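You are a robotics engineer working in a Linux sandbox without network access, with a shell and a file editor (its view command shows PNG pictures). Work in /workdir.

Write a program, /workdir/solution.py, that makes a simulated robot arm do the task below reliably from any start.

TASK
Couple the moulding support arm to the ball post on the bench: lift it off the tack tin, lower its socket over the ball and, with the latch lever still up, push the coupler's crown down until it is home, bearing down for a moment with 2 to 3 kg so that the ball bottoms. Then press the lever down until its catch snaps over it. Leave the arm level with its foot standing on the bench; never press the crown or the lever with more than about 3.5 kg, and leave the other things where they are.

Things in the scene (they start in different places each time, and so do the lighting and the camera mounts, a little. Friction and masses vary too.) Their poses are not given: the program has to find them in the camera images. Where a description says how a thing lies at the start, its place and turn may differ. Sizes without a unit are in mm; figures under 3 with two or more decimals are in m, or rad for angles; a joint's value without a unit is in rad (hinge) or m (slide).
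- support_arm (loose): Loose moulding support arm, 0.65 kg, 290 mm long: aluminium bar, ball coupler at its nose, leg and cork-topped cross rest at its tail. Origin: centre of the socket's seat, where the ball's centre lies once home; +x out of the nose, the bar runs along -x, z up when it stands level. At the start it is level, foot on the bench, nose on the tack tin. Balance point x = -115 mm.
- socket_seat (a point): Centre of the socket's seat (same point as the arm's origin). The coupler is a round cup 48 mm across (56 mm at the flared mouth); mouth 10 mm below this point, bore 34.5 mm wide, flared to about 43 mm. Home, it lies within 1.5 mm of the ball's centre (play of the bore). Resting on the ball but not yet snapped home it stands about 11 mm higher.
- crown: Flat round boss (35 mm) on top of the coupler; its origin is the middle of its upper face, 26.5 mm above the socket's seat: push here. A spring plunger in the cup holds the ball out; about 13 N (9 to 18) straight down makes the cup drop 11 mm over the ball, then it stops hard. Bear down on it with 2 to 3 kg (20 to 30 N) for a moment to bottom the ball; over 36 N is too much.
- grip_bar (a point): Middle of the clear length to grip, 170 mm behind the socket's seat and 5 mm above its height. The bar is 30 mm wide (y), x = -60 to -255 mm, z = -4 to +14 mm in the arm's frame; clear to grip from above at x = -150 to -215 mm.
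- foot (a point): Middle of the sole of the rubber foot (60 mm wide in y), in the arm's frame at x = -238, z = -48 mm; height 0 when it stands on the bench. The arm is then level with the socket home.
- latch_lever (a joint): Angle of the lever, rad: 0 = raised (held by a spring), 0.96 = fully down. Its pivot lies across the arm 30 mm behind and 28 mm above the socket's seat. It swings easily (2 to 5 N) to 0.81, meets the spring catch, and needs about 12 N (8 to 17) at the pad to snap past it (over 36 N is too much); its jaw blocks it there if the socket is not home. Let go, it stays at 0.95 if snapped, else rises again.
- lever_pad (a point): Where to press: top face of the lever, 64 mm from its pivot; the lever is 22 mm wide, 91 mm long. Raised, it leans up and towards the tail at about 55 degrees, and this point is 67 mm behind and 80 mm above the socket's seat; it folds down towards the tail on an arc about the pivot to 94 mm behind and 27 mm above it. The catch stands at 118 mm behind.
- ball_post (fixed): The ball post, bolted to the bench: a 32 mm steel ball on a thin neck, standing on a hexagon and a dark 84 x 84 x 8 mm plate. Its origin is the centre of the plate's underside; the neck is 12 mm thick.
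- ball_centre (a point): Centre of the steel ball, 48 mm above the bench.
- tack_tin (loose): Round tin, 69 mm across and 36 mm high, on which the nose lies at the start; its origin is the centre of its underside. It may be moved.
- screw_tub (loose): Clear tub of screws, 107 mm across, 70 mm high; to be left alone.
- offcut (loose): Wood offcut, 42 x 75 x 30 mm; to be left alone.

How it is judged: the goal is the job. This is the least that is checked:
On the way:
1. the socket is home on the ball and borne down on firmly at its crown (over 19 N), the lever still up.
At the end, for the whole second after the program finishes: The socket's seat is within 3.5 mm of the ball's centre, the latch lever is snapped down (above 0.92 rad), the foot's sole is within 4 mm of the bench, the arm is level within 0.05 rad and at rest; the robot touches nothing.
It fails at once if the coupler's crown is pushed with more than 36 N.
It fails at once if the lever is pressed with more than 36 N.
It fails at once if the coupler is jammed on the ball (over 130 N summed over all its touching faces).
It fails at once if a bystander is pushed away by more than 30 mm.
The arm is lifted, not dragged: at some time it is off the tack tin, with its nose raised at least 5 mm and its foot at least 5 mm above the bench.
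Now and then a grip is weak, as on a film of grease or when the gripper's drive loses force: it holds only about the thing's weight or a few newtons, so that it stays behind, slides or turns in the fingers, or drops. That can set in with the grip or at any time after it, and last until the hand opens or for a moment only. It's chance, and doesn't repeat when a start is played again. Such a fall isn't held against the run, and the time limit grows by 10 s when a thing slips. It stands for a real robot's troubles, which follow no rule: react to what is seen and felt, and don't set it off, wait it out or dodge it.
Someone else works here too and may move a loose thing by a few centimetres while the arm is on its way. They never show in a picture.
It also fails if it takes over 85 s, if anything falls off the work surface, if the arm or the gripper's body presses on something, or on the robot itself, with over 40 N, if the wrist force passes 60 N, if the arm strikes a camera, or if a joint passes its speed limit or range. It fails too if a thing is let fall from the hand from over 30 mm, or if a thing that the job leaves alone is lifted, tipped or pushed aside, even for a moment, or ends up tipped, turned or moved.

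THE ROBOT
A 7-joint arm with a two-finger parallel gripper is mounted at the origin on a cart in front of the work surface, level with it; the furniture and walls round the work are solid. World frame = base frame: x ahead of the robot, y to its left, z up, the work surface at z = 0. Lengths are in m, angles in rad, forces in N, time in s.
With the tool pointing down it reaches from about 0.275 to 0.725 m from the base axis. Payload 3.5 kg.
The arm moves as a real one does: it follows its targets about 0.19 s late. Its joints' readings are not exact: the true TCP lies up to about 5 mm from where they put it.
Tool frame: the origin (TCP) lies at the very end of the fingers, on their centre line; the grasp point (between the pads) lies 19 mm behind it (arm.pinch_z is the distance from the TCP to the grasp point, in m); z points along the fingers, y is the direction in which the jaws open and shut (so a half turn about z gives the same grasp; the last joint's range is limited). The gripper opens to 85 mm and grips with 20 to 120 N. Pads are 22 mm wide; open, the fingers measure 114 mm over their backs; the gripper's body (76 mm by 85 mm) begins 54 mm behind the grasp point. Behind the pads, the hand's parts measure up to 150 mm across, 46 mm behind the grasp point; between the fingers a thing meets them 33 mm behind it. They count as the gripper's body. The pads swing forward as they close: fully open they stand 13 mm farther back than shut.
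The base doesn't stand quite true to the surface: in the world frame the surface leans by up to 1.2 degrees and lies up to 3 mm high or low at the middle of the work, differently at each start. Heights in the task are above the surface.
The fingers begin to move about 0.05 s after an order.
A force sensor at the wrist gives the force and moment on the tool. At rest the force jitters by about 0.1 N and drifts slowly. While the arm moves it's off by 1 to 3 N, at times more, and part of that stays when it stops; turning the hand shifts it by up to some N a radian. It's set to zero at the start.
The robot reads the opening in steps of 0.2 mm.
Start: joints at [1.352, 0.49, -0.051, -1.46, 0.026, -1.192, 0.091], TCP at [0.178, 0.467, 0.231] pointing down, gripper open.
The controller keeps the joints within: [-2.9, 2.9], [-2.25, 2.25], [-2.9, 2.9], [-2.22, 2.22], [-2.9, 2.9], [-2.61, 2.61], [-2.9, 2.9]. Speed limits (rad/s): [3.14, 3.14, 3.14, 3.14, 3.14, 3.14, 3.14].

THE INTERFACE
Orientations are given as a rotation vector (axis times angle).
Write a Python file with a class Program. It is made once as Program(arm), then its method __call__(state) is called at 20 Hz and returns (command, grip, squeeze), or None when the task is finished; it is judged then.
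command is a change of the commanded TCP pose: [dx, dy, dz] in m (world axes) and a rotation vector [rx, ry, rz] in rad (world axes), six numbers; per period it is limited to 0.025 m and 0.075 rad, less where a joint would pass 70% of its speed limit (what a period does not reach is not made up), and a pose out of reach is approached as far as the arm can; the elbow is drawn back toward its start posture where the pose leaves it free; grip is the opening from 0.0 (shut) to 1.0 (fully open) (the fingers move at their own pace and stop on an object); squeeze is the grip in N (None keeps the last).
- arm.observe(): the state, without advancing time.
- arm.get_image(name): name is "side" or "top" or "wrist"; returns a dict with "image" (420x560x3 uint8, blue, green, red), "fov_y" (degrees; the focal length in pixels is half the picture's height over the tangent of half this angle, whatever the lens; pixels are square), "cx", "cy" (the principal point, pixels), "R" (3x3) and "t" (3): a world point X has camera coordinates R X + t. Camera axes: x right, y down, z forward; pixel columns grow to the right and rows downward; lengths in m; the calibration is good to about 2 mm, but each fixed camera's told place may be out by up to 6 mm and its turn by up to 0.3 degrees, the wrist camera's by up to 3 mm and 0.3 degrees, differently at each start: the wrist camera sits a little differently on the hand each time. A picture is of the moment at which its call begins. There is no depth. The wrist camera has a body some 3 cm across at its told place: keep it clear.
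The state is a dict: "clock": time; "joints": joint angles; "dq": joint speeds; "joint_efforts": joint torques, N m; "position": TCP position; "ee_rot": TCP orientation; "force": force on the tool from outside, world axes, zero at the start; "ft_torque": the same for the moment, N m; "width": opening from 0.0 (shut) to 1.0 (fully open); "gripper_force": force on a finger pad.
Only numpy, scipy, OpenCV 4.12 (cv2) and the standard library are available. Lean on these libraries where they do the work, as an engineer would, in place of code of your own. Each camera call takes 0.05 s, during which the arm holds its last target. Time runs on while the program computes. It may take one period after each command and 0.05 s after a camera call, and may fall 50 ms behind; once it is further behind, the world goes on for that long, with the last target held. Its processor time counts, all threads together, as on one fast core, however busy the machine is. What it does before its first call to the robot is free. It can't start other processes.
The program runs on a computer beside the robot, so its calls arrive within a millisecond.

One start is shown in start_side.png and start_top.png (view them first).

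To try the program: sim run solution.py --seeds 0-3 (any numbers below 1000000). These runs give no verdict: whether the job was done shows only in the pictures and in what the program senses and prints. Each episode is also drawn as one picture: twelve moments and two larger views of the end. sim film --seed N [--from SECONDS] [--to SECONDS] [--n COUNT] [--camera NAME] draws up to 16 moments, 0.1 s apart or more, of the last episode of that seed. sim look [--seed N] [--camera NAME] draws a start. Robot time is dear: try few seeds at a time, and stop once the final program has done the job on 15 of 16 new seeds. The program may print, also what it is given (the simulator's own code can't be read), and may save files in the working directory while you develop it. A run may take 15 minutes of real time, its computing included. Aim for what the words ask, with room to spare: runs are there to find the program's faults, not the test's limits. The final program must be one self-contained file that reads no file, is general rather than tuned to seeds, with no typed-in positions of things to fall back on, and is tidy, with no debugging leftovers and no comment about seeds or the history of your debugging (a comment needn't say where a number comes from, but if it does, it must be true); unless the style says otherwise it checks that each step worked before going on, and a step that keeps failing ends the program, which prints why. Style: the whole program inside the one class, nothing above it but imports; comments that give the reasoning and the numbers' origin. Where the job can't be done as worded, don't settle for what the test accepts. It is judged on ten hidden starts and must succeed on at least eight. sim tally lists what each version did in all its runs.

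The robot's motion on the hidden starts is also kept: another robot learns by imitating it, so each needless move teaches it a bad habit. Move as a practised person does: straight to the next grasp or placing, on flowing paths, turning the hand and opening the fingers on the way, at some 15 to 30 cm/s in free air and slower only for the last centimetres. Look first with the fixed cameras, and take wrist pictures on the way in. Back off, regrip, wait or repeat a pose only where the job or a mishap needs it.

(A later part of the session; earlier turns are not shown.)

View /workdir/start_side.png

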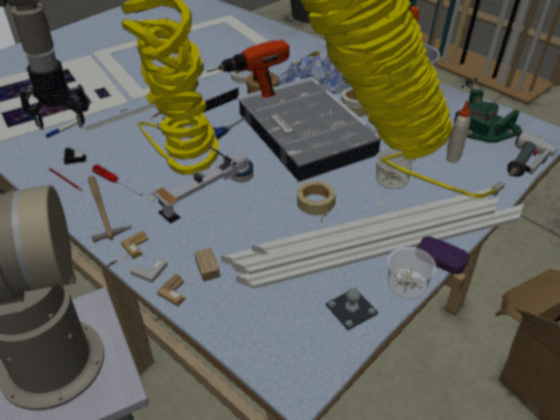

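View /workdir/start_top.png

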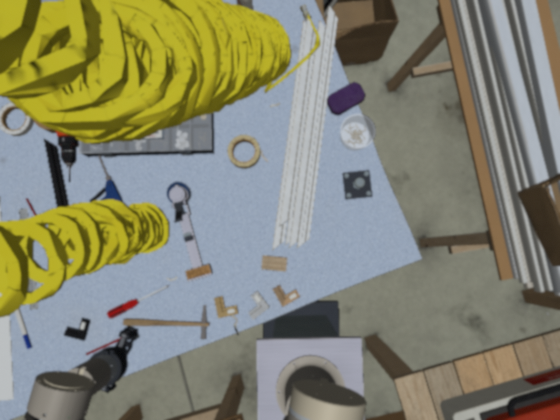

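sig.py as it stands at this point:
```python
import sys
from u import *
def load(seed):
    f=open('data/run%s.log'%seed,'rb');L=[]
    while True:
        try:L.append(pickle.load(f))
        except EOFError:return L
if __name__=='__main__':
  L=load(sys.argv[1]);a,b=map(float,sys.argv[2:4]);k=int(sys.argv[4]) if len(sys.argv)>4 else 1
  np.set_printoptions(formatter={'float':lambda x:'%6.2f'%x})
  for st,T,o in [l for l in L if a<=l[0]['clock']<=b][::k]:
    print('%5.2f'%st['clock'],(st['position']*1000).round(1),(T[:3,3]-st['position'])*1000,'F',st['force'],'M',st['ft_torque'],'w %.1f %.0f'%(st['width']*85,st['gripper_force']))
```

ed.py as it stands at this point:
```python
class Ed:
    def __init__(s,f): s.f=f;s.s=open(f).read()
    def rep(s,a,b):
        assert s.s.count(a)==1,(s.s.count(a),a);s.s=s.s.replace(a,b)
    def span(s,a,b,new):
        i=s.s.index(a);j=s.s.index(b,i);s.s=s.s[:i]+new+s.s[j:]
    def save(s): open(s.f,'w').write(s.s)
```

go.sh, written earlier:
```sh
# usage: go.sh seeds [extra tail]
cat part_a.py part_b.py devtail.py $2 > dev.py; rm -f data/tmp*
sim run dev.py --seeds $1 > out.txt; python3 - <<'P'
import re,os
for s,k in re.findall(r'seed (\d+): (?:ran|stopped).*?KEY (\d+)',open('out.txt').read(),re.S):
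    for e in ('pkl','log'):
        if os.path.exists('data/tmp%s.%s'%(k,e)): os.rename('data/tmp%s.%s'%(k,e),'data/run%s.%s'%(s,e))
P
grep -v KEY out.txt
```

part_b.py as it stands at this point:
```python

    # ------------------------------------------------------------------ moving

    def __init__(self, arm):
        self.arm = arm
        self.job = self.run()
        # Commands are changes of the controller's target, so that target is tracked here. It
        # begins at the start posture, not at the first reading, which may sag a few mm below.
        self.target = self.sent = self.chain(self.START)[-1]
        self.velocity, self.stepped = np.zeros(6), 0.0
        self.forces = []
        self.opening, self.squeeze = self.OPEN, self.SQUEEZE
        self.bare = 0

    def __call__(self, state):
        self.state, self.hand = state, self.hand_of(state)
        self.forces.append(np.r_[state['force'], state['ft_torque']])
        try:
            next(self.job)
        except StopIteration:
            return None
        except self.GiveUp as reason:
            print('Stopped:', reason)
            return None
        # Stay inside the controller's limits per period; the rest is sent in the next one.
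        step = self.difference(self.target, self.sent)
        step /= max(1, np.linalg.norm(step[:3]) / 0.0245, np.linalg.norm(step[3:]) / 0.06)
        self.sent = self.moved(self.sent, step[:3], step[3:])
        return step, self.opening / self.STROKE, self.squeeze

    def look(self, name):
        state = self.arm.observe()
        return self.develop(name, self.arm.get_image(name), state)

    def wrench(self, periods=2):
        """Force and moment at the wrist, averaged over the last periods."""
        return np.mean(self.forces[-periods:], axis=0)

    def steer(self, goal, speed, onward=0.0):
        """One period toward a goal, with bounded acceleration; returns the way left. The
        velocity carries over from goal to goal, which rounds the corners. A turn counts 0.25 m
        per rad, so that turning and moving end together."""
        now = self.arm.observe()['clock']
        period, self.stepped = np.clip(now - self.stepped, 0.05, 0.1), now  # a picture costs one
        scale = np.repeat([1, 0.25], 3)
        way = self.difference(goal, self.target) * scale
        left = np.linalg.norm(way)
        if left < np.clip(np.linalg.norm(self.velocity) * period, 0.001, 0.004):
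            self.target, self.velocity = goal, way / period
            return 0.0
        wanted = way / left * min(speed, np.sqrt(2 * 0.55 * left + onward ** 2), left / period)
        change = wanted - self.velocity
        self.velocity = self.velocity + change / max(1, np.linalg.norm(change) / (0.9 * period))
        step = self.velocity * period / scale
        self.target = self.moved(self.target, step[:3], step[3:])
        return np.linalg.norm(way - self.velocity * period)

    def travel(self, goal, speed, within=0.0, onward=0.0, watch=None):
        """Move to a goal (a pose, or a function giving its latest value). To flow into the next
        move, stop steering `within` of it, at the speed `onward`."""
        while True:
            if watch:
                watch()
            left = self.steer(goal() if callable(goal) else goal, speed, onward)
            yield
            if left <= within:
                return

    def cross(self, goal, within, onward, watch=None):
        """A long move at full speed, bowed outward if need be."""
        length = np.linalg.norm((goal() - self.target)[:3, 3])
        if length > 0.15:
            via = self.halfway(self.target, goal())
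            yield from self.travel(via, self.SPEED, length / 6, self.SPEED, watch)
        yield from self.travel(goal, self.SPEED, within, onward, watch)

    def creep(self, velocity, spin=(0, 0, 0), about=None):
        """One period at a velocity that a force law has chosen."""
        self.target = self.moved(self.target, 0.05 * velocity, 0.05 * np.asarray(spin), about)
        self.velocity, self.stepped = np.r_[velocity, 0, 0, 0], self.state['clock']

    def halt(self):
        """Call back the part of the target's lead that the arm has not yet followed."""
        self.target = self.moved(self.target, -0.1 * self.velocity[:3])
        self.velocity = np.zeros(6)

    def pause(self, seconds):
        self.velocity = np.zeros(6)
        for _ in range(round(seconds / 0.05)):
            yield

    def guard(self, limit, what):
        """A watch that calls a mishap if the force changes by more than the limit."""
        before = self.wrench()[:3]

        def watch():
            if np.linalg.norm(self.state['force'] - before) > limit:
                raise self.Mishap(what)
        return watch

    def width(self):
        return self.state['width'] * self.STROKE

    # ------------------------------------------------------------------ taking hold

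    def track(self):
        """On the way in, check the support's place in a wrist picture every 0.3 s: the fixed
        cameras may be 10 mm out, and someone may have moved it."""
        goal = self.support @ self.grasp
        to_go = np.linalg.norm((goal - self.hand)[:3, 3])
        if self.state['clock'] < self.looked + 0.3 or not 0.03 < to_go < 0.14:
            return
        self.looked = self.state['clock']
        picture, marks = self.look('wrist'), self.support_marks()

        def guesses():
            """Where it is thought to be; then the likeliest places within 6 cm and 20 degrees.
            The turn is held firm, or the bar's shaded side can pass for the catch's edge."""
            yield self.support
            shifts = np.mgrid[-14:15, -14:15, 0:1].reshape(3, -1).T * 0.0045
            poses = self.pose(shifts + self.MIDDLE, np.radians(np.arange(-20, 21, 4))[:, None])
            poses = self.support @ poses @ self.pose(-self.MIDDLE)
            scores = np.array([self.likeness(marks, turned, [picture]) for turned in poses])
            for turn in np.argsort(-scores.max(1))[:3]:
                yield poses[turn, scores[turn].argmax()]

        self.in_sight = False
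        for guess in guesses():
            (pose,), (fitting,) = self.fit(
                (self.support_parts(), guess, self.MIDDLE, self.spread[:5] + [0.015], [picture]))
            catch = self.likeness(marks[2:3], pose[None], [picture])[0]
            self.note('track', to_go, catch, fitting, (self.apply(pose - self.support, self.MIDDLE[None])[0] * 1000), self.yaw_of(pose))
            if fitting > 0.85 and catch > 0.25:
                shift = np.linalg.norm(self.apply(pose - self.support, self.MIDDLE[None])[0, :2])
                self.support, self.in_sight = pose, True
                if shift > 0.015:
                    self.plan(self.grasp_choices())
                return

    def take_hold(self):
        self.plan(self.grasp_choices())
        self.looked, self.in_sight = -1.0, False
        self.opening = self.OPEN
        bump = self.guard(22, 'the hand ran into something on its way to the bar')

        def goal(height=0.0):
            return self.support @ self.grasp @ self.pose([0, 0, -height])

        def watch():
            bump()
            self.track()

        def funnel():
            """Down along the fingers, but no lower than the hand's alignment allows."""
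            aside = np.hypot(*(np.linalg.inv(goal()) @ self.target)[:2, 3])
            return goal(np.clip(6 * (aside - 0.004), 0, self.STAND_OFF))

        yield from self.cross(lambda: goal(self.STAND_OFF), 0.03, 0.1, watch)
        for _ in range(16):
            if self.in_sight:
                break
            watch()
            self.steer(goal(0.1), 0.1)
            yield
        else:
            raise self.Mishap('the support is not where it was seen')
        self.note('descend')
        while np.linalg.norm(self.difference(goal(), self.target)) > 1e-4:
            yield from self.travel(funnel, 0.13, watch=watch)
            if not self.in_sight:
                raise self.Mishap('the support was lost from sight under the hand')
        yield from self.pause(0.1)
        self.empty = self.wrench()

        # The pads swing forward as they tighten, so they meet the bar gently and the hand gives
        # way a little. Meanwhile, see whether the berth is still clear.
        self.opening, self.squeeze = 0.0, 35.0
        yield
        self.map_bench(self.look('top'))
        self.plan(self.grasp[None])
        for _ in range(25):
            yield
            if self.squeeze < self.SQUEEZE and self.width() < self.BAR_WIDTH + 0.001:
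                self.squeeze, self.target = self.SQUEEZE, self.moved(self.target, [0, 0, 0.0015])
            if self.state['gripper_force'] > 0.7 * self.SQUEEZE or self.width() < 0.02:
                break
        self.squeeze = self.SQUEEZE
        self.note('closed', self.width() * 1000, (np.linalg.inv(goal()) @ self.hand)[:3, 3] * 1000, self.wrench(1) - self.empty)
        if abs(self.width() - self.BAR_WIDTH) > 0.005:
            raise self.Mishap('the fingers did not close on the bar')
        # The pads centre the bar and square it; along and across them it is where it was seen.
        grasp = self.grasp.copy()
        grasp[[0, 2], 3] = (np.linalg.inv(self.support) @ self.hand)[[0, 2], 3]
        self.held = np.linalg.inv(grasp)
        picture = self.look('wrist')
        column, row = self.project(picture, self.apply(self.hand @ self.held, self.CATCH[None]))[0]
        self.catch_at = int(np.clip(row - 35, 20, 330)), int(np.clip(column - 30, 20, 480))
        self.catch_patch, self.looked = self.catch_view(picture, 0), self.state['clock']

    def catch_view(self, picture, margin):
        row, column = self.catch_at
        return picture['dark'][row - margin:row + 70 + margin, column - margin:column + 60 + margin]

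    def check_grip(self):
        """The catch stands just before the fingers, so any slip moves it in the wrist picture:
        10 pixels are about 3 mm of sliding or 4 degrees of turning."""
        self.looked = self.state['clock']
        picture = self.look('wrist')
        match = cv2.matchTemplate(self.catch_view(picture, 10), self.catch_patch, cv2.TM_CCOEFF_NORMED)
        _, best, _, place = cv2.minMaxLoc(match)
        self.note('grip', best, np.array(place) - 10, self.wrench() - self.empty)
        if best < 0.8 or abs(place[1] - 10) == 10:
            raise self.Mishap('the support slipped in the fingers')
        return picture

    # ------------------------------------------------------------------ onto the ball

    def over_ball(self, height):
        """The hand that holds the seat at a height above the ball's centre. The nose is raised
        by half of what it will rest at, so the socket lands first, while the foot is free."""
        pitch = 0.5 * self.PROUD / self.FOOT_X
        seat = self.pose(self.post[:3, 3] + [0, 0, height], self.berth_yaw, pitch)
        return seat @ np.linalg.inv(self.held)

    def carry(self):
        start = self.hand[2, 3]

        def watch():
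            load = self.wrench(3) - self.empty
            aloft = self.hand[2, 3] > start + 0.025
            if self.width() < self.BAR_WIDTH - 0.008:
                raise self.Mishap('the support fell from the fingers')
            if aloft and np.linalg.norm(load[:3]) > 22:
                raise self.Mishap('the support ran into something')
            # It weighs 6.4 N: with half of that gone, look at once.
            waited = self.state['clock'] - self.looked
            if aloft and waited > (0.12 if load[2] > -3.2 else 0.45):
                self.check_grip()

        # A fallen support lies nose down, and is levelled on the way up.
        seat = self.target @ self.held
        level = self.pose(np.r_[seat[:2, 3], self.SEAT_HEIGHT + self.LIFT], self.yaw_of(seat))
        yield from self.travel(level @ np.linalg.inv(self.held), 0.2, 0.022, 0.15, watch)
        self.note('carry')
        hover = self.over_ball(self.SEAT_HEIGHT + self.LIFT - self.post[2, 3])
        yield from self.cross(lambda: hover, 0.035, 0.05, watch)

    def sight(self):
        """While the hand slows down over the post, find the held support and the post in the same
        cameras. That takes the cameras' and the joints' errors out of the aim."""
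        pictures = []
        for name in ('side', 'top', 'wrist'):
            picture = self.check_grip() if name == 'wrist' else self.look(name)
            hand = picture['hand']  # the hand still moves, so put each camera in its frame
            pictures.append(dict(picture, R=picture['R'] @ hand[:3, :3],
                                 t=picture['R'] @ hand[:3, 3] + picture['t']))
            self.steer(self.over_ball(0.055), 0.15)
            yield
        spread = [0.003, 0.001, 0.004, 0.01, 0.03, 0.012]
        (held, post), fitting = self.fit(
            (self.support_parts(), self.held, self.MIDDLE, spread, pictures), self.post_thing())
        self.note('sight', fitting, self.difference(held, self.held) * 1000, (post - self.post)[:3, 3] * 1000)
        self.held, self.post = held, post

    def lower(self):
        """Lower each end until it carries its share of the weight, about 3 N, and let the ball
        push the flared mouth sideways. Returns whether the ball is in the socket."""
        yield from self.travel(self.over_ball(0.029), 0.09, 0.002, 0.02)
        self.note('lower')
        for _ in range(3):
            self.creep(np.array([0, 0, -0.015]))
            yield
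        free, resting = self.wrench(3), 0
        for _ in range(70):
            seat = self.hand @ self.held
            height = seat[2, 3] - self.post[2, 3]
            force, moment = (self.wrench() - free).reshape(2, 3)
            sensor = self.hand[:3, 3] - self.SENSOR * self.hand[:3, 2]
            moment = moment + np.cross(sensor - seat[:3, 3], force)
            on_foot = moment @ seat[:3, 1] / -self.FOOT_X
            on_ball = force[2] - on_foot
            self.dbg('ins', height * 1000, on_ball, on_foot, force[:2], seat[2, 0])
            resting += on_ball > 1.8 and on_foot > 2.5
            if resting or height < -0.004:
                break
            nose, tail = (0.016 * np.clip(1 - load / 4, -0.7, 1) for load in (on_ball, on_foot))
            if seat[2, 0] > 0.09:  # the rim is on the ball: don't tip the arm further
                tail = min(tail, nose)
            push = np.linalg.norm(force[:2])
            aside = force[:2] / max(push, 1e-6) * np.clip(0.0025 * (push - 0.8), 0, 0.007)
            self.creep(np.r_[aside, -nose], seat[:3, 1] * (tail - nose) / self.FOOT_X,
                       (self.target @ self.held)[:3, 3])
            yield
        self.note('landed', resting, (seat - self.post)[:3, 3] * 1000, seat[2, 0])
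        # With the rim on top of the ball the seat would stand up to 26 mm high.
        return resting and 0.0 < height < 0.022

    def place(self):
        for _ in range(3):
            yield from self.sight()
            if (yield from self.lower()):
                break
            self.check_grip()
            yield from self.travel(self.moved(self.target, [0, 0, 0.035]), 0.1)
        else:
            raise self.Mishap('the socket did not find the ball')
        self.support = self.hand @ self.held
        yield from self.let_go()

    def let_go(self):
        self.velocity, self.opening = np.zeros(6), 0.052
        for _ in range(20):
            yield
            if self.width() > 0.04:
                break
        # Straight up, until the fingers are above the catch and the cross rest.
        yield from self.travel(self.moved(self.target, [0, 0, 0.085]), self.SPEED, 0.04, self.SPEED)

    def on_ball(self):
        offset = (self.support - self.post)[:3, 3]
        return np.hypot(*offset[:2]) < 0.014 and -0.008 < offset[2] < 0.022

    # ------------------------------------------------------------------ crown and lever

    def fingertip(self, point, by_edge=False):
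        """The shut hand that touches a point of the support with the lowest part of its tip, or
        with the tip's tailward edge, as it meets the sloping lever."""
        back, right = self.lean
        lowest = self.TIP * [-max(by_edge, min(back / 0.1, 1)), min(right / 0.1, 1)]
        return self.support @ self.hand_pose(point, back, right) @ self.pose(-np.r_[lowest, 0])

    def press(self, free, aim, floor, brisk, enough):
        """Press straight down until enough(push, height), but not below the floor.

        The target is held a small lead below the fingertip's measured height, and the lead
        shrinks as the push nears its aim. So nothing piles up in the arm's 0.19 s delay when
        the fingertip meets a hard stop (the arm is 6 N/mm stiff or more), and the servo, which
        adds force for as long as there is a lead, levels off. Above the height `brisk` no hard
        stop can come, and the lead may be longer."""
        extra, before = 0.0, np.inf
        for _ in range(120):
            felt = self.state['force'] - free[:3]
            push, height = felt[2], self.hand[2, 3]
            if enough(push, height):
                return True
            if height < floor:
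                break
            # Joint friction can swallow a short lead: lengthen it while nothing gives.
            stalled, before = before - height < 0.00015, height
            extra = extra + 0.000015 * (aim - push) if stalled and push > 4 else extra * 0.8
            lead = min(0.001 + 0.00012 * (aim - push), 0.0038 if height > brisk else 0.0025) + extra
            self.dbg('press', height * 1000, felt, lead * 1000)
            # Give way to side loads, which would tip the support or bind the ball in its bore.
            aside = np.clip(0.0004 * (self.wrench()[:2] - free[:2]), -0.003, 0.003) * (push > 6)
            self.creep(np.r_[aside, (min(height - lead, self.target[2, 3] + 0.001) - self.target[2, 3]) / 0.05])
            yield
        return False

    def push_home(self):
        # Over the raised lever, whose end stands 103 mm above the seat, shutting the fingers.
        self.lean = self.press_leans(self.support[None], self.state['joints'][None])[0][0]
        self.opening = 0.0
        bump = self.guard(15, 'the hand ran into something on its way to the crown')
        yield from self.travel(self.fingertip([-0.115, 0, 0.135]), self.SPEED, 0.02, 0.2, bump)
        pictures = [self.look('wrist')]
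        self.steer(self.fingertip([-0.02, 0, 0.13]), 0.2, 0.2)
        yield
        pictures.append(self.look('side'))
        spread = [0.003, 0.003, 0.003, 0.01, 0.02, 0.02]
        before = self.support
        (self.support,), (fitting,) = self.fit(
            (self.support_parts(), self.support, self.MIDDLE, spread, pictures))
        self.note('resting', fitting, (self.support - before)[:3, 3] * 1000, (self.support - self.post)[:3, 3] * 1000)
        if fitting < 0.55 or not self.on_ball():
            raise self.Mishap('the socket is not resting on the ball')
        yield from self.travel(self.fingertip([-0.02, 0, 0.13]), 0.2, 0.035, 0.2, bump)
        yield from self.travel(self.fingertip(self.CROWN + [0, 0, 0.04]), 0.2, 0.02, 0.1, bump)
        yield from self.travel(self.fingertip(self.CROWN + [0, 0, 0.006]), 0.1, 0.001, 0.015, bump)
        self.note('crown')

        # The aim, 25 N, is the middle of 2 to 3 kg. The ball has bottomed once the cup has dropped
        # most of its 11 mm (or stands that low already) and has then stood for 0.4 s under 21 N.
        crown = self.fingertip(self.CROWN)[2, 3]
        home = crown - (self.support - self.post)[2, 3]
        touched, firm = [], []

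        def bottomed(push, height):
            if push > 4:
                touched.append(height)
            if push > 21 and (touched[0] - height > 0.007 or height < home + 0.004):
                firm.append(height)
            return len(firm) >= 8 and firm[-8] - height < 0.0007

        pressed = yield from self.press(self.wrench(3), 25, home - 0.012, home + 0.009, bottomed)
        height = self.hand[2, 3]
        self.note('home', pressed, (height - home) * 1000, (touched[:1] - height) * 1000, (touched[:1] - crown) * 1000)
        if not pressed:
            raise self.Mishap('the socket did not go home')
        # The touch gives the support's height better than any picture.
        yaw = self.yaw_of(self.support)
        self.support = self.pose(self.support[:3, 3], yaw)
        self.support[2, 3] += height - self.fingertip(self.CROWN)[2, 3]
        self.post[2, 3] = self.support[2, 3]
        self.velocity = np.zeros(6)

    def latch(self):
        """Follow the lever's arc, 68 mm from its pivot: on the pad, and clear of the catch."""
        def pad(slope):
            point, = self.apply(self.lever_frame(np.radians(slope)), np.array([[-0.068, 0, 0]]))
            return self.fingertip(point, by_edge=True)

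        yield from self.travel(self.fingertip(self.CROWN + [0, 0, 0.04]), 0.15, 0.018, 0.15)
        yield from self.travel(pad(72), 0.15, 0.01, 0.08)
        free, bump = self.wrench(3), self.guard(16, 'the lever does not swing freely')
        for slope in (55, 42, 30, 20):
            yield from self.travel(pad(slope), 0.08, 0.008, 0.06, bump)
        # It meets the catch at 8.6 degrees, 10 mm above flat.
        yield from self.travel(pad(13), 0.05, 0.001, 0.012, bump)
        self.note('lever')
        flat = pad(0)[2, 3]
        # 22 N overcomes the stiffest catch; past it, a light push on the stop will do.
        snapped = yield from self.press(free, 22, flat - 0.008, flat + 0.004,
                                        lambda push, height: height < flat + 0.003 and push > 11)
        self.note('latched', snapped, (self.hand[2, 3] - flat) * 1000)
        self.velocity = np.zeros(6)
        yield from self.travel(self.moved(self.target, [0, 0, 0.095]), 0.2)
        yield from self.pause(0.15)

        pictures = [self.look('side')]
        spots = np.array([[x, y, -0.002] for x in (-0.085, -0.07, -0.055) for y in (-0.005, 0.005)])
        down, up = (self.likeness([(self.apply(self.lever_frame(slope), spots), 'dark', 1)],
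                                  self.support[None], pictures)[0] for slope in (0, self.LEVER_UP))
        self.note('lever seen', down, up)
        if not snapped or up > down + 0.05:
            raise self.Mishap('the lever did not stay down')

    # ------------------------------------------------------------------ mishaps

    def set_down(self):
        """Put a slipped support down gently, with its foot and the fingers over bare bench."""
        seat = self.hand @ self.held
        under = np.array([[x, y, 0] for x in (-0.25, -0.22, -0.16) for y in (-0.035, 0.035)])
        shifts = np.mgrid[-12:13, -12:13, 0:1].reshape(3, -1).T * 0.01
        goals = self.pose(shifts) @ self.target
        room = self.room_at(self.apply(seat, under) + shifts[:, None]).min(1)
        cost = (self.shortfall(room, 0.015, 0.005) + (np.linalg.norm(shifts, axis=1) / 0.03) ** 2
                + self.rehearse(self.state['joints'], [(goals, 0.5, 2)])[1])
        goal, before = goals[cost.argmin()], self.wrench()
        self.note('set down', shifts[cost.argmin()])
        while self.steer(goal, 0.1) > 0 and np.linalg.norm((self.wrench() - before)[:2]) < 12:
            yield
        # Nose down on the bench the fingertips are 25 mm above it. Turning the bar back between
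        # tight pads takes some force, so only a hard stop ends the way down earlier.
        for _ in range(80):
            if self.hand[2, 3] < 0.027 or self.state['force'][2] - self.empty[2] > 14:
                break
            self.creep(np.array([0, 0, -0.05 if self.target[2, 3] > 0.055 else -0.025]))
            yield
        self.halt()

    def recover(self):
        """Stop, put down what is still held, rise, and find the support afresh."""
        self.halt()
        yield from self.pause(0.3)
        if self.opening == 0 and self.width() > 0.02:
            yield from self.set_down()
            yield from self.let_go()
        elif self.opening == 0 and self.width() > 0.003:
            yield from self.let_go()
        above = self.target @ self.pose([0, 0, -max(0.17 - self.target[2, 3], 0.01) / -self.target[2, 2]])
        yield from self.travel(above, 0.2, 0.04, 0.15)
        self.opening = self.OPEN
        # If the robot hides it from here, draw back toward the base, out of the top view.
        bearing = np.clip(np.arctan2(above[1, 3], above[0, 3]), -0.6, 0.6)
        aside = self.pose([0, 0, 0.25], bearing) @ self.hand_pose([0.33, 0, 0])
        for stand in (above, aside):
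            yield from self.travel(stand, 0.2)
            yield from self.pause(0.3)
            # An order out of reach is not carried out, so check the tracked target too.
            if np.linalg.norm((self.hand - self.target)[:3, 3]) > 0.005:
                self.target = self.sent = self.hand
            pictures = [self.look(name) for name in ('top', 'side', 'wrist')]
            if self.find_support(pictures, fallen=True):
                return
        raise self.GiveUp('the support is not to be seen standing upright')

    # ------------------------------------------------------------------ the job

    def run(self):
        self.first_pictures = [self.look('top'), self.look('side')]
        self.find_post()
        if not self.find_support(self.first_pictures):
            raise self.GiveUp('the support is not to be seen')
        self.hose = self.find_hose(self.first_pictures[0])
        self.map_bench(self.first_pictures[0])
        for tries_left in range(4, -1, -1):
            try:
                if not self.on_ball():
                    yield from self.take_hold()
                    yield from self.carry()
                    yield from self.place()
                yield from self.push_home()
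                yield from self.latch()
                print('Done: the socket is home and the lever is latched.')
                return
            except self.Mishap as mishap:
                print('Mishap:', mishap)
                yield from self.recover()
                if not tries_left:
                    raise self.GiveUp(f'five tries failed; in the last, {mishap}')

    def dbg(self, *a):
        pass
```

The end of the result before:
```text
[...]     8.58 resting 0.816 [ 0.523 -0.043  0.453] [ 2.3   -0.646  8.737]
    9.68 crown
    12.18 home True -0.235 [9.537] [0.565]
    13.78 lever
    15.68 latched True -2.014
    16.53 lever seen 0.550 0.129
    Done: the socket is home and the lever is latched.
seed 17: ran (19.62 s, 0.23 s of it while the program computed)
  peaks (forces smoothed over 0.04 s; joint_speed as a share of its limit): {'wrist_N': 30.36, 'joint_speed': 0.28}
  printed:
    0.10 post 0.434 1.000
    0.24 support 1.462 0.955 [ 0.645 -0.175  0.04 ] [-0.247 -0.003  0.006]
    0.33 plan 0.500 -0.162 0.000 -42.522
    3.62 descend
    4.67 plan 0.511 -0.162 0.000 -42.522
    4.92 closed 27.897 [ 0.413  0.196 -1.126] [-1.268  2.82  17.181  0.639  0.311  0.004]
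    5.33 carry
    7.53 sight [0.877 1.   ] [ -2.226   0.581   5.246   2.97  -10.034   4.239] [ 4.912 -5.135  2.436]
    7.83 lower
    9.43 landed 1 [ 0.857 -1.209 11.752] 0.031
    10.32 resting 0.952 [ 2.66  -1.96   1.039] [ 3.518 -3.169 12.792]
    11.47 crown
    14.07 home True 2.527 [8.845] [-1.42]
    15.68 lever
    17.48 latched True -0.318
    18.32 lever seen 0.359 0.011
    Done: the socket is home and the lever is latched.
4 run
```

```bash
cd /workdir; cat > pk.py <<'E'
from sig import *
for s in sys.argv[1:]:
    L,I,N,_=pickle.load(open('data/run%s.pkl'%s,'rb'));T=np.array([l[0]['clock'] for l in L]);F=np.array([l[0]['force'] for l in L])
    ev=[(n[0],n[1]) for n in N if n[1] in('descend','carry','lower','landed','resting','crown','home','lever','latched')]+[(T[-1],'')]
    out=[]
    for (a,n),(b,_) in zip([(0,'appr')]+ev,ev):
        m=(T>=a+.15*(n in('home','latched','carry')))&(T<b+.15*(n in('crown','lever')));f=F[m]-F[m][0 if n not in('home','latched','landed') else -1]
        out.append('%s %.0f/%.0f'%(n,np.abs(f[:,2]).max(),np.linalg.norm(f,axis=1).max()))
    print(s,' '.join(out))
E
python3 pk.py 9 13 3 17; python3 sig.py 3 10.3 12.5; python3 sig.py 3 2.9 3.5;  python3 sig.py 17 13.2 14.3
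```

```text
9 appr 2/4 descend 17/19 carry 2/4 lower 23/24 landed 28/30 resting 2/2 crown 24/25 home 19/19 lever 14/15 latched 14/14
13 appr 2/4 descend 10/10 carry 3/5 lower 4/5 landed 16/18 resting 1/2 crown 26/26 home 16/16 lever 13/14 latched 14/15
3 appr 2/4 descend 25/27 carry 4/4 lower 5/6 landed 26/27 resting 1/2 crown 33/33 home 7/8 lever 13/14 latched 14/14
17 appr 2/4 descend 25/25 carry 2/4 lower 4/6 landed 13/14 resting 2/3 crown 29/30 home 6/6 lever 16/17 latched 15/16
10.33 [536.00 -124.80  81.70] [  0.16   0.05  -3.80] F [ -0.28  -2.74  -0.08] M [ -0.02   0.06  -0.01] w 0.0 0
10.38 [535.90 -124.80  80.90] [  0.20   0.05  -3.80] F [ -0.21  -2.19  -0.26] M [ -0.02   0.05  -0.02] w 0.0 0
10.43 [535.90 -124.80  80.10] [  0.22   0.05  -3.80] F [ -0.65  -2.45  -0.37] M [ -0.01   0.05  -0.02] w 0.0 0
10.48 [535.90 -124.80  79.20] [  0.23   0.05  -3.80] F [ -0.50  -2.42  -0.15] M [ -0.02   0.06  -0.02] w 0.0 0
10.53 [535.90 -124.90  78.50] [  0.17   0.08  -3.39] F [ -1.46  -1.24   5.72] M [  0.19   0.31  -0.01] w 0.0 3
10.58 [536.00 -125.00  78.20] [  0.08   0.22  -2.50] F [ -2.91  -0.42  11.46] M [  0.36   0.57  -0.01] w 0.0 6
10.63 [536.00 -125.10  77.80] [  0.02   0.36  -2.50] F [ -3.24  -0.50  13.05] M [  0.36   0.55  -0.02] w 0.0 7
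10.68 [536.00 -125.20  77.50] [ -0.03   0.52  -2.18] F [ -4.36   0.26  15.79] M [  0.53   0.81  -0.01] w 0.0 8
10.73 [535.90 -125.20  77.20] [ -0.06   0.61  -2.50] F [ -3.33  -0.73  12.10] M [  0.30   0.73  -0.03] w 0.0 6
10.78 [535.80 -125.30  76.60] [  0.02   0.74  -2.50] F [ -2.98  -1.52  11.71] M [  0.11   0.52  -0.03] w 0.0 6
10.83 [535.70 -125.40  76.30] [  0.04   0.86  -2.50] F [ -3.16  -1.55  10.41] M [  0.11   0.60  -0.03] w 0.0 5
10.88 [535.70 -125.40  76.00] [ -0.01   0.90  -2.40] F [ -3.73  -1.45  13.95] M [  0.17   0.73  -0.02] w 0.0 7
10.93 [535.60 -125.40  75.60] [ -0.03   0.94  -2.50] F [ -3.41  -2.00  12.67] M [  0.10   0.68  -0.04] w 0.0 6
10.98 [535.60 -125.40  75.00] [ -0.04   0.94  -2.50] F [ -2.05  -2.88   8.46] M [ -0.09   0.45  -0.02] w 0.0 4
11.03 [535.60 -125.40  74.80] [ -0.09   0.92  -2.50] F [ -2.25  -2.64   8.53] M [ -0.07   0.46  -0.03] w 0.0 4
11.08 [535.60 -125.40  74.50] [ -0.13   0.91  -2.50] F [ -1.62  -2.76   6.64] M [ -0.14   0.34  -0.03] w 0.0 3
11.13 [535.60 -125.40  73.90] [ -0.11   0.90  -2.50] F [ -0.44  -3.33   4.78] M [ -0.26   0.14  -0.02] w 0.0 3
11.18 [535.60 -125.40  73.50] [ -0.13   0.90  -2.50] F [ -0.81  -3.05   5.36] M [ -0.22   0.23  -0.03] w 0.0 3
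11.23 [535.60 -125.40  73.30] [ -0.17   0.90  -2.50] F [ -1.51  -3.21   7.64] M [ -0.18   0.30  -0.02] w 0.0 4
11.28 [535.60 -125.40  73.00] [ -0.17   0.91  -2.50] F [ -0.66  -3.62   5.44] M [ -0.28   0.09  -0.03] w 0.0 3
11.33 [535.70 -125.40  72.50] [ -0.20   0.92  -2.50] F [ -0.27  -3.79   2.92] M [ -0.32   0.03  -0.03] w 0.0 2
11.38 [535.70 -125.40  72.00] [ -0.27   0.92  -2.50] F [ -0.31  -3.66   4.20] M [ -0.27   0.11  -0.02] w 0.0 2
11.43 [535.80 -125.40  71.60] [ -0.30   0.90  -2.50] F [  0.32  -4.24   4.35] M [ -0.44  -0.04  -0.03] w 0.0 2
11.48 [535.70 -125.30  71.20] [ -0.29   0.81  -2.50] F [  0.30  -3.75   1.68] M [ -0.32  -0.15  -0.02] w 0.0 1
11.53 [535.80 -125.20  70.60] [ -0.35   0.68  -2.50] F [  0.84  -4.26   2.39] M [ -0.46  -0.17  -0.03] w 0.0 1
11.58 [535.80 -125.10  70.20] [ -0.36   0.61  -2.50] F [  0.91  -4.65   5.01] M [ -0.55  -0.20  -0.03] w 0.0 3
11.63 [535.70 -125.00  69.60] [ -0.29   0.49  -2.50] F [  1.73  -4.93   4.62] M [ -0.52  -0.38  -0.04] w -0.0 2
11.68 [535.80 -125.00  69.40] [ -0.32   0.49  -2.50] F [  0.61  -3.79   8.94] M [ -0.31  -0.18  -0.03] w -0.0 5
11.73 [535.80 -125.00  69.30] [ -0.35   0.49  -2.51] F [ -0.83  -2.97  14.41] M [ -0.15   0.13  -0.03] w -0.0 7
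11.78 [535.90 -125.10  69.20] [ -0.40   0.52  -2.21] F [ -2.23  -2.10  17.87] M [  0.06   0.36  -0.02] w -0.0 9
11.83 [535.90 -125.10  69.10] [ -0.47   0.55  -1.78] F [ -3.28  -1.33  21.96] M [  0.22   0.59  -0.02] w -0.0 11
11.88 [535.90 -125.10  69.10] [ -0.55   0.60  -1.40] F [ -3.88  -0.56  25.12] M [  0.35   0.73  -0.01] w -0.0 13
11.93 [535.90 -125.10  69.00] [ -0.64   0.65  -1.07] F [ -4.25  -0.07  27.67] M [  0.48   0.79  -0.01] w 0.0 14
11.98 [535.90 -125.10  69.00] [ -0.73   0.71  -0.74] F [ -4.51   0.39  29.82] M [  0.55   0.82  -0.01] w 0.0 15
12.03 [535.90 -125.10  69.00] [ -0.81   0.78  -0.42] F [ -4.75   0.58  31.80] M [  0.61   0.84  -0.00] w 0.0 16
12.08 [535.90 -125.10  68.90] [ -0.91   0.85  -0.10] F [ -4.85   0.77  33.48] M [  0.64   0.84  -0.00] w 0.0 17
12.13 [535.90 -125.10  69.00] [ -0.99   0.91  -0.34] F [ -3.92   0.17  30.82] M [  0.51   0.68  -0.00] w 0.0 16
12.18 [535.90 -125.10  69.00] [ -0.82   0.84   1.75] F [ -2.85  -0.82  27.33] M [  0.33   0.44  -0.01] w 0.0 14
12.23 [535.90 -125.10  69.10] [ -0.49   0.71   5.96] F [ -1.58  -1.74  24.27] M [  0.15   0.20  -0.01] w 0.0 12
12.28 [535.90 -125.10  69.10] [ -0.03   0.53  12.30] F [ -1.24  -2.29  20.57] M [  0.00   0.16  -0.02] w 0.0 10
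12.33 [535.70 -125.00  69.30] [  0.62   0.29  19.23] F [  5.34  -5.36   8.51] M [ -0.61  -1.15  -0.03] w -0.0 4
12.38 [533.00 -124.10  69.40] [  3.80  -0.84  26.14] F [ -0.04  -2.10  -1.02] M [ -0.05   0.03  -0.03] w -0.0 0
12.43 [530.90 -123.00  71.30] [  4.57  -1.24  30.75] F [ -0.83  -1.78  -2.04] M [  0.02   0.09  -0.02] w 0.0 0
12.48 [531.10 -123.00  75.90] [  1.16   0.23  31.87] F [ -0.28  -2.39  -0.91] M [ -0.01   0.08  -0.02] w 0.0 0
 2.93 [437.90 307.80  35.10] [  1.07  -0.05  -1.85] F [  0.31  -1.95  -0.43] M [ -0.03   0.15  -0.02] w 50.9 0
 2.98 [438.40 308.00  34.80] [  0.55  -0.24  -1.56] F [  0.49  -1.91  -0.25] M [ -0.03   0.15  -0.02] w 43.5 0
 3.03 [438.70 308.20  34.60] [  0.29  -0.39  -1.34] F [  0.42  -1.99  -0.23] M [ -0.02   0.15  -0.02] w 35.9 0
 3.08 [438.70 307.90  34.40] [  0.23  -0.12   0.31] F [-10.25   0.55  24.37] M [  0.43   1.41   0.19] w 29.3 36
 3.13 [439.00 308.40  34.70] [ -0.11  -0.69   8.98] F [ -7.63   0.40  24.83] M [  0.23   0.94  -0.01] w 27.9 113
 3.23 [439.00 308.50  34.80] [ -0.13  -0.71  15.71] F [ -6.88  -1.74  20.16] M [ -0.06   0.93  -0.10] w 27.9 113
 3.28 [439.00 308.40  34.90] [ -0.09  -0.70  24.56] F [  3.15  -0.86  -3.25] M [  0.12  -0.15  -0.08] w 27.9 109
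 3.33 [437.30 307.10  35.80] [  1.57   0.66  33.64] F [  1.42  -2.19  -7.88] M [  0.09   0.34   0.06] w 27.9 109
 3.38 [435.10 305.40  39.30] [  3.73   2.34  40.13] F [ -1.10  -3.02  -9.91] M [ -0.09   1.13  -0.06] w 27.9 109
 3.43 [434.30 304.90  45.20] [  4.46   2.87  44.20] F [ -1.79  -2.89  -8.47] M [ -0.18   0.84  -0.08] w 27.9 109
 3.48 [435.00 305.90  53.30] [  3.70   1.80  46.05] F [  0.48  -1.45  -7.62] M [ -0.02   0.79  -0.02] w 27.9 109
13.22 [491.00 172.90  78.40] [ -0.48   0.23  -2.51] F [  2.45  -3.58   5.48] M [ -0.06   0.30   0.15] w 0.0 2
13.28 [491.00 172.80  77.90] [ -0.45   0.30  -2.51] F [  2.99  -3.87   4.59] M [ -0.11   0.14   0.14] w 0.0 2
13.32 [491.00 172.80  77.40] [ -0.49   0.33  -2.51] F [  2.83  -3.86   6.48] M [ -0.06   0.17   0.15] w 0.0 3
13.38 [491.00 172.80  77.20] [ -0.52   0.33  -2.51] F [  2.83  -4.06   4.12] M [ -0.13   0.19   0.15] w 0.0 2
13.43 [491.10 172.80  76.70] [ -0.54   0.36  -2.50] F [  3.20  -4.18   3.48] M [ -0.18   0.06   0.15] w 0.0 2
13.47 [491.10 172.70  76.20] [ -0.56   0.41  -2.50] F [  3.31  -4.18   5.76] M [ -0.17   0.04   0.14] w 0.0 3
13.53 [491.10 172.70  75.90] [ -0.56   0.42  -2.50] F [  4.06  -4.37   4.61] M [ -0.24  -0.13   0.14] w 0.0 2
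13.57 [491.10 172.70  75.60] [ -0.63   0.43  -2.50] F [  1.95  -3.92  11.76] M [ -0.12   0.30   0.14] w 0.0 6
13.62 [491.20 172.70  75.50] [ -0.68   0.41  -2.32] F [  0.81  -4.18  15.51] M [ -0.15   0.52   0.15] w 0.0 8
13.68 [491.20 172.70  75.40] [ -0.77   0.41  -1.94] F [ -0.53  -3.64  19.39] M [ -0.04   0.81   0.14] w 0.0 10
13.72 [491.20 172.70  75.40] [ -0.87   0.39  -1.59] F [ -1.46  -3.66  22.68] M [ -0.06   1.01   0.14] w 0.0 11
13.78 [491.20 172.70  75.30] [ -0.97   0.39  -1.45] F [ -1.89  -3.47  24.00] M [ -0.01   1.10   0.14] w 0.0 12
13.82 [491.20 172.70  75.30] [ -1.07   0.39  -1.23] F [ -2.13  -3.40  25.74] M [  0.01   1.15   0.14] w 0.0 13
13.88 [491.20 172.70  75.30] [ -1.17   0.40  -1.07] F [ -2.23  -3.27  26.88] M [  0.04   1.15   0.14] w 0.0 13
13.93 [491.20 172.70  75.30] [ -1.27   0.41  -0.90] F [ -2.08  -3.18  28.00] M [  0.08   1.14   0.14] w 0.0 14
13.97 [491.20 172.70  75.30] [ -1.36   0.42  -0.72] F [ -2.06  -2.99  29.00] M [  0.11   1.10   0.13] w 0.0 14
14.03 [491.20 172.70  75.30] [ -1.46   0.43  -0.51] F [ -1.90  -2.86  30.13] M [  0.12   1.07   0.13] w 0.0 15
14.07 [491.20 172.70  75.30] [ -1.32   0.40   1.71] F [ -1.56  -2.97  30.21] M [  0.12   1.00   0.13] w 0.0 15
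14.12 [491.20 172.70  75.30] [ -1.03   0.31   6.10] F [ -0.43  -3.12  27.17] M [  0.08   0.78   0.14] w 0.0 14
14.18 [491.20 172.70  75.40] [ -0.62   0.18  12.67] F [  0.46  -3.82  22.00] M [ -0.08   0.59   0.14] w 0.0 11
14.22 [491.00 172.70  75.50] [ -0.03   0.07  19.86] F [  5.97  -3.56   8.31] M [ -0.06  -0.60   0.13] w -0.0 4
14.28 [488.80 172.20  76.00] [  2.67   0.39  26.81] F [  2.50  -2.50  -0.17] M [  0.12   0.14   0.15] w 0.0 0
```

```bash
cd /workdir; cat > tail_step.py <<'E'

_B2=Program
class Program(_B2):
    def run(s):
        s.look('top');s.opening=0
        yield from s.travel(s.pose([.45,-.05,.15])@s.hand_pose([0,0,0]),.25)
        for x,y in ((.45,-.2),(.66,-.15)):
            yield from s.travel(s.pose([x,y,.12],-.3)@s.hand_pose([0,0,0]),.25)
            yield from s.travel(s.pose([x,y,.015],-.3)@s.hand_pose([0,0,0]),.15);yield from s.pause(.4)
            f0=s.wrench(3)
            while s.state['force'][2]-f0[2]<2.5: s.creep(np.array([0,0,-.006]));yield
            z0=s.hand[2,3];s.note('touch',z0)
            for d,T in ((0,.6),(1,1),(2,1),(3,1),(2,1),(1,1),(0,1),(2.5,1.5),(-1,.6)):
                s.target=s.target.copy();s.target[2,3]=z0-d/1000;out=[]
                for k in range(int(T*20)):
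                    yield;out.append(s.state['force'][2]-f0[2])
                    if out[-1]>45: break
                s.note(d,'%.2f'%((z0-s.hand[2,3])*1000),np.round(out).astype(int))
            yield from s.travel(s.pose([x,y,.12],-.3)@s.hand_pose([0,0,0]),.25)
E
bash go.sh 1 tail_step.py
```

```text
seed 1: ran (27.0 s)
  peaks (forces smoothed over 0.04 s; joint_speed as a share of its limit): {'wrist_N': 52.03, 'joint_speed': 0.29}
  printed:
    7.65 touch 0.001
    8.25 0 0.12 [12 13 15 17 19 21 23 23 22 21 21 21]
    9.25 1 0.21 [21 24 27 29 32 34 36 35 35 35 35 35 35 35 35 35 35 35 35 35]
    9.55 2 0.26 [36 38 40 42 44 46]
    9.60 3 0.27 [47]
    9.65 2 0.28 [49]
    9.70 1 0.29 [51]
    9.75 0 0.29 [50]
    9.95 2.500 0.26 [44 42 43 45]
    10.00 -1 0.27 [47]
    16.30 touch -0.003
    16.90 0 0.09 [ 7  7  7  8  8  8  9  9 10 10 10 11]
    17.90 1 0.15 [11 11 12 12 12 13 14 14 14 15 15 15 16 16 16 16 17 17 17 17]
    18.90 2 0.19 [18 18 19 20 20 21 21 21 22 22 22 22 23 23 23 23 23 23 24 24]
    19.90 3 0.22 [24 24 25 26 26 27 27 27 27 28 28 28 28 28 28 28 28 29 29 29]
    20.90 2 0.23 [29 29 29 29 29 29 29 29 30 30 30 30 30 30 30 30 30 30 30 30]
    21.90 1 0.21 [30 30 30 30 30 29 28 27 27 27 27 27 27 27 27 27 27 27 27 27]
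    22.90 0 0.15 [27 25 23 21 20 19 19 19 19 19 18 18 18 18 19 19 18 18 18 18]
    24.40 2.500 0.18 [18 18 18 18 20 21 21 22 22 22 22 22 22 22 22 22 22 22 22 22 22 22 22 22 22 22 22 22 22 22]
    25.00 -1 0.09 [22 22 22 20 16 14 12 12 11 11 11 11]
seed 1 drawn, picture: /workdir/pics/film_69_1.png
1 run
```

```bash
cd /workdir; python3 - <<'E'
from ed import Ed
b=Ed('part_b.py')
b.span("        The target is held a small lead","            # Give way to side loads",'''        The target is held a small lead below the fingertip's measured height, and the lead
        shrinks as the push nears its aim, so little piles up in the arm's 0.19 s delay. Pressed
        on the bench, the arm was 6 to 12 N/mm stiff and its force went on rising at up to 40 N/s
        after it had stopped; so the lead goes by the push to be expected 0.2 s ahead. Above the
        height `brisk` no hard stop can come, and the lead may be longer."""
        extra, before = 0.0, np.inf
        for _ in range(120):
            push, height = self.state['force'][2] - free[2], self.hand[2, 3]
            if enough(push, height):
                return True
            if height < floor:
                break
            rise = max(self.forces[-1][2] - self.forces[-3][2], 0) / 0.1
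            short = aim - push - 0.2 * rise
            # Joint friction can swallow a short lead: lengthen it while nothing gives.
            stalled, before = before - height < 0.00015, height
            extra = extra + 0.000022 * short if stalled and push > 4 else extra * 0.8
            lead = min(0.0008 + 0.00014 * short, 0.0038 if height > brisk else 0.0024) + extra
            self.dbg('press', height * 1000, push, lead * 1000)
''')
b.rep("        self.support = self.hand @ self.held\n","        self.support = self.hand @ self.held\n        self.target = self.moved(self.target, [0, 0, (self.hand - self.target)[2, 3] + 0.001])\n")
b.save()
E
cat >> pk.py <<'E'
    a=[n[0] for n in N if n[1]=='crown'];b=[n[0] for n in N if n[1]=='home']
    if a and b:
        m=(T>=a[-1])&(T<b[-1]+.25);f=F[m,2]-F[m,2][6:10].mean();print('   r %.2f'%np.hypot(*L[np.argmax(m)][0]['position'][:2]),'%.1fs'%(b[-1]-a[-1]),' '.join('%d'%round(x) for x in f[-26:]))
E
bash go.sh 1,3,9,19,22,10 | grep  "^seed.*s)\|seed.*comp\|peaks\|Mishap\|Done\|Stopped\|home\|landed"; python3 pk.py 1 3 9 19 22 10
```

```text
seed 1: ran (17.37 s, 0.12 s of it while the program computed)
  peaks (forces smoothed over 0.04 s; joint_speed as a share of its limit): {'wrist_N': 25.49, 'joint_speed': 0.31}
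    6.97 landed 1 [ 1.32  -0.001 14.438] 0.028
    11.82 home True 4.989 [9.297] [0.723]
    Done: the socket is home and the lever is latched.
seed 3: ran (18.21 s, 0.06 s of it while the program computed)
  peaks (forces smoothed over 0.04 s; joint_speed as a share of its limit): {'wrist_N': 26.38, 'joint_speed': 0.41}
    7.56 landed 1 [ 1.705 -1.068  7.684] 0.047
    12.51 home True -0.178 [9.149] [0.063]
    Done: the socket is home and the lever is latched.
seed 9: ran (20.69 s, 0.14 s of it while the program computed)
  peaks (forces smoothed over 0.04 s; joint_speed as a share of its limit): {'wrist_N': 24.47, 'joint_speed': 0.41}
    8.09 landed 1 [ 0.17   0.491 11.837] 0.014
    15.04 home True 3.177 [9.566] [-0.349]
    Done: the socket is home and the lever is latched.
seed 19: ran (18.52 s, 0.07 s of it while the program computed)
  peaks (forces smoothed over 0.04 s; joint_speed as a share of its limit): {'wrist_N': 25.71, 'joint_speed': 0.36}
    7.53 landed 1 [ 1.16  -0.476  8.674] 0.027
    12.93 home True 3.890 [9.664] [1.585]
    Done: the socket is home and the lever is latched.
seed 22: ran (18.62 s, 0.17 s of it while the program computed)
  peaks (forces smoothed over 0.04 s; joint_speed as a share of its limit): {'wrist_N': 25.12, 'joint_speed': 0.43}
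    7.83 landed 1 [1.245 0.416 9.764] 0.021
    12.97 home True 3.062 [9.803] [2.542]
    Done: the socket is home and the lever is latched.
seed 10: ran (19.48 s, 0.13 s of it while the program computed)
  peaks (forces smoothed over 0.04 s; joint_speed as a share of its limit): {'wrist_N': 24.53, 'joint_speed': 0.26}
    8.83 landed 1 [ 1.056 -0.879 14.687] 0.031
    13.98 home True 3.363 [9.664] [1.034]
    Done: the socket is home and the lever is latched.
1 appr 2/4 descend 21/22 carry 3/5 lower 4/5 landed 9/9 resting 3/3 crown 26/26 home 6/7 lever 13/14 latched 11/11
   r 0.54 2.8s 7 4 6 5 10 14 17 20 22 23 19 17 18 21 25 26 22 17 14 17 21 25 26 22 8 -1
3 appr 2/3 descend 25/27 carry 3/3 lower 3/5 landed 23/24 resting 1/3 crown 27/27 home 12/13 lever 12/13 latched 13/13
   r 0.55 2.9s 4 2 4 4 10 14 16 19 20 23 24 22 20 20 22 26 27 23 17 15 18 22 25 26 15 1
9 appr 2/4 descend 17/19 carry 2/5 lower 17/18 landed 22/24 resting 2/2 crown 25/25 home 16/16 lever 12/13 latched 12/12
   r 0.65 4.8s 8 11 13 14 14 14 14 16 19 21 20 20 21 21 22 22 23 23 23 24 24 24 25 25 18 3
19 appr 2/3 descend 34/35 carry 3/4 lower 7/8 landed 27/29 resting 2/3 crown 26/26 home 4/4 lever 12/13 latched 11/11
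   r 0.54 3.4s 7 10 14 15 17 18 19 21 22 24 23 20 19 21 24 26 25 20 17 18 21 23 25 24 9 -2
22 appr 1/3 descend 18/20 carry 3/4 lower 4/4 landed 13/14 resting 1/3 crown 25/25 home 13/13 lever 11/12 latched 11/11
   r 0.68 3.0s 5 3 4 4 6 11 13 14 15 15 17 18 20 21 22 23 24 25 25 23 22 22 23 22 15 2
10 appr 1/3 descend 19/19 carry 2/5 lower 2/3 landed 10/11 resting 2/3 crown 25/26 home 11/11 lever 11/13 latched 12/12
   r 0.57 3.1s 6 7 6 5 4 4 5 10 14 15 15 16 17 19 21 22 23 24 24 23 22 22 23 21 12 0
```

```bash
cd /workdir; python3 - <<'E'
from sig import *
for s in (1,3,10):
    L,I,N,_=pickle.load(open('data/run%s.pkl'%s,'rb'));b=[n[0] for n in N if n[1]=='home'][0]
    S=[l for l in L if b-1.3<l[0]['clock']<b]
    print(' '.join('%4.0f'%l[0]['force'][2] for l in S));print(' '.join('%4.1f'%((l[0]['position'][2]-l[1][2,3])*1000) for l in S))
E
python3 sig.py 19 7.2 8.0; python3 sig.py 19 2.9 3.4; python3 sig.py 9 7.6 8.3
```

```text
   8    7    4    6    8    7    4    6    5   10   15   17   20   22   23   19   17   18   21   25   26   22   17   14   17   21
 2.4  2.4  2.4  2.4  2.2  2.4  2.4  2.4  2.4  1.7  0.6 -0.2 -0.5 -0.7 -0.3  1.0  1.5  1.6  0.5 -0.5 -1.6  0.4  1.3  1.9  1.6  0.5
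   4    7    6    4    4    2    4    4   10   14   16   19   20   23   24   22   20   20   22   26   27   23   17   15   18
 2.4  2.4  2.4  2.4  2.4  2.4  2.4  2.4  1.6  0.5 -0.1 -0.1 -0.1 -0.3 -0.5  0.8  1.2  1.3  0.3 -0.7 -1.6  0.4  1.3  1.9  1.3
  12   10    9    8    7    8    6    6    4    4    5   11   14   15   16   16   18   20   22   23   23   24   25   23   22
 2.7  2.7  2.6  2.6  2.5  2.5  2.5  2.5  2.5  2.4  2.4  1.1  0.0  0.7  1.7  1.8  1.4  0.8  0.2  0.2  0.4  0.4  0.2  0.8  1.0
 7.22 [383.80 -42.90  38.10] [  0.87  -0.22  -3.02] F [  1.73  -2.63  -3.45] M [ -0.22  -0.16  -0.09] w 28.1 109
 7.28 [384.00 -42.90  37.50] [  0.75  -0.23  -2.99] F [  0.64  -2.30  -3.12] M [ -0.15   0.08  -0.13] w 28.1 109
 7.33 [384.10 -43.00  36.80] [  0.66  -0.18  -2.88] F [ -1.57  -1.52  -2.27] M [ -0.01   0.40  -0.16] w 28.1 109
 7.38 [384.20 -43.00  36.10] [  0.45  -0.06  -2.66] F [ -3.07  -0.24  -1.01] M [  0.12   0.57  -0.14] w 28.1 109
 7.42 [384.10 -43.30  35.40] [  0.23   0.29  -2.38] F [ -3.80   0.20  -0.50] M [  0.22   0.59  -0.04] w 28.1 109
 7.47 [384.10 -43.30  34.80] [ -0.05   0.47  -2.08] F [ -3.89   0.13   0.19] M [  0.17   0.53  -0.06] w 28.1 109
 7.53 [384.10 -43.40  34.50] [ -0.06   0.53   1.00] F [ -7.33   0.02  15.04] M [  0.16   0.85  -0.09] w 28.1 112
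 7.58 [384.20 -43.40  34.30] [ -0.10   0.56   1.16] F [ -9.41  -1.68  27.39] M [ -0.24   1.05  -0.17] w 28.1 113
 7.62 [384.80 -42.70  33.70] [ -0.69  -0.16   1.81] F [  0.64  -1.58  -0.56] M [  0.05   0.11   0.02] w 34.1 0
 7.67 [385.30 -42.00  33.90] [ -1.19  -0.85  10.53] F [  0.52  -1.34   0.23] M [  0.08   0.12   0.01] w 41.3 0
 7.72 [385.20 -42.20  34.30] [ -1.10  -0.69  16.93] F [  0.99  -1.57   0.39] M [  0.06   0.08   0.01] w 48.7 0
 7.78 [384.30 -42.60  34.70] [ -0.19  -0.22  25.52] F [  0.48  -1.95  -1.54] M [  0.04   0.10   0.01] w 51.8 0
 7.83 [382.50 -42.80  37.20] [  1.59  -0.08  34.23] F [  0.78  -2.42  -0.62] M [  0.05   0.10   0.01] w 52.0 0
 7.88 [380.60 -42.90  41.70] [  3.45   0.08  42.23] F [ -0.54  -1.62  -0.85] M [  0.04   0.20  -0.00] w 52.0 0
 7.92 [380.80 -43.20  48.40] [  4.91  -0.47  47.50] F [ -0.15  -1.91  -1.33] M [  0.03   0.12   0.01] w 52.0 0
 7.97 [381.40 -43.00  56.70] [  7.53  -2.14  50.57] F [  0.77  -2.10  -0.97] M [  0.04   0.11  -0.00] w 52.0 0
 2.92 [415.70 311.00  42.60] [  1.09  -0.23  -8.68] F [  0.84  -1.48  -0.26] M [  0.02   0.07   0.00] w 63.9 0
 2.98 [415.50 310.90  39.10] [  1.25  -0.14  -5.20] F [  0.60  -1.68  -0.49] M [ -0.00   0.10   0.00] w 63.9 0
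 3.02 [415.50 310.90  37.00] [  1.32  -0.14  -3.11] F [  1.06  -1.68  -0.32] M [ -0.00   0.11   0.01] w 63.9 0
 3.12 [416.20 311.10  35.40] [  0.56  -0.27  -1.57] F [  0.85  -1.42   0.24] M [ -0.00   0.09   0.01] w 50.9 0
 3.17 [416.50 311.20  35.10] [  0.28  -0.37  -1.25] F [  1.07  -1.15   0.24] M [  0.02   0.09   0.01] w 43.5 0
 3.23 [416.50 311.10  34.70] [  0.25  -0.30  -0.79] F [  0.63  -0.91   0.18] M [  0.00   0.10   0.02] w 35.9 0
 3.27 [416.30 310.10  34.40] [  0.49   0.71   1.00] F [ -9.51   2.46  32.80] M [  0.86   1.40   0.36] w 29.3 36
 3.33 [417.00 311.10  34.70] [ -0.26  -0.27   9.68] F [ -4.12   2.25  27.27] M [  0.19   0.74  -0.09] w 28.1 113
 7.64 [466.60 -234.40  48.20] [  0.27  -0.08  -3.20] F [ -1.79  -2.09  -7.00] M [ -0.64   1.15   0.05] w 27.9 109
 7.69 [466.60 -234.40  47.50] [  0.23  -0.06  -3.19] F [ -1.76  -2.23  -7.06] M [ -0.64   1.15   0.05] w 27.9 109
 7.74 [466.60 -234.40  46.80] [  0.23  -0.07  -3.14] F [ -1.54  -2.02  -6.94] M [ -0.63   1.15   0.05] w 27.9 109
 7.79 [466.60 -234.40  46.10] [  0.24  -0.06  -3.09] F [ -1.60  -2.12  -7.18] M [ -0.64   1.15   0.05] w 27.9 109
 7.84 [466.50 -234.40  45.40] [  0.26  -0.05  -3.09] F [ -1.43  -1.95  -7.43] M [ -0.63   1.15   0.06] w 27.9 109
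 7.89 [466.50 -234.40  44.70] [  0.27  -0.04  -3.14] F [ -1.85  -1.87  -7.55] M [ -0.63   1.16   0.06] w 27.9 109
 7.94 [466.60 -234.40  44.10] [  0.22  -0.07  -2.98] F [ -1.52  -1.20  -3.69] M [ -0.34   0.94   0.13] w 27.9 110
 7.99 [466.80 -234.30  43.70] [ -0.10  -0.14  -2.46] F [ -1.78  -0.21   0.23] M [ -0.08   1.10   0.22] w 27.9 110
 8.04 [467.10 -234.20  43.30] [ -0.43  -0.05  -1.80] F [ -3.52   0.83  10.18] M [  0.45   1.10   0.40] w 27.9 112
 8.09 [467.10 -234.20  43.20] [ -0.46   0.00   1.00] F [ -5.96   3.27  17.80] M [  1.30   1.14   0.64] w 27.9 112
 8.14 [467.10 -234.20  43.10] [ -0.48   0.02   1.07] F [ -8.75   4.29  23.05] M [  1.74   1.38   0.77] w 27.9 113
 8.19 [467.80 -234.60  42.60] [ -1.12   0.35   1.63] F [ -1.14  -2.12  -0.63] M [ -0.12   0.24   0.05] w 33.9 0
 8.24 [467.80 -235.00  43.00] [ -1.20   0.84  10.19] F [ -1.64  -2.10  -0.16] M [ -0.15   0.29   0.05] w 41.1 0
 8.29 [468.00 -235.10  43.80] [ -1.36   0.91  16.20] F [ -0.99  -2.73   0.77] M [ -0.17   0.18   0.03] w 48.5 0
```

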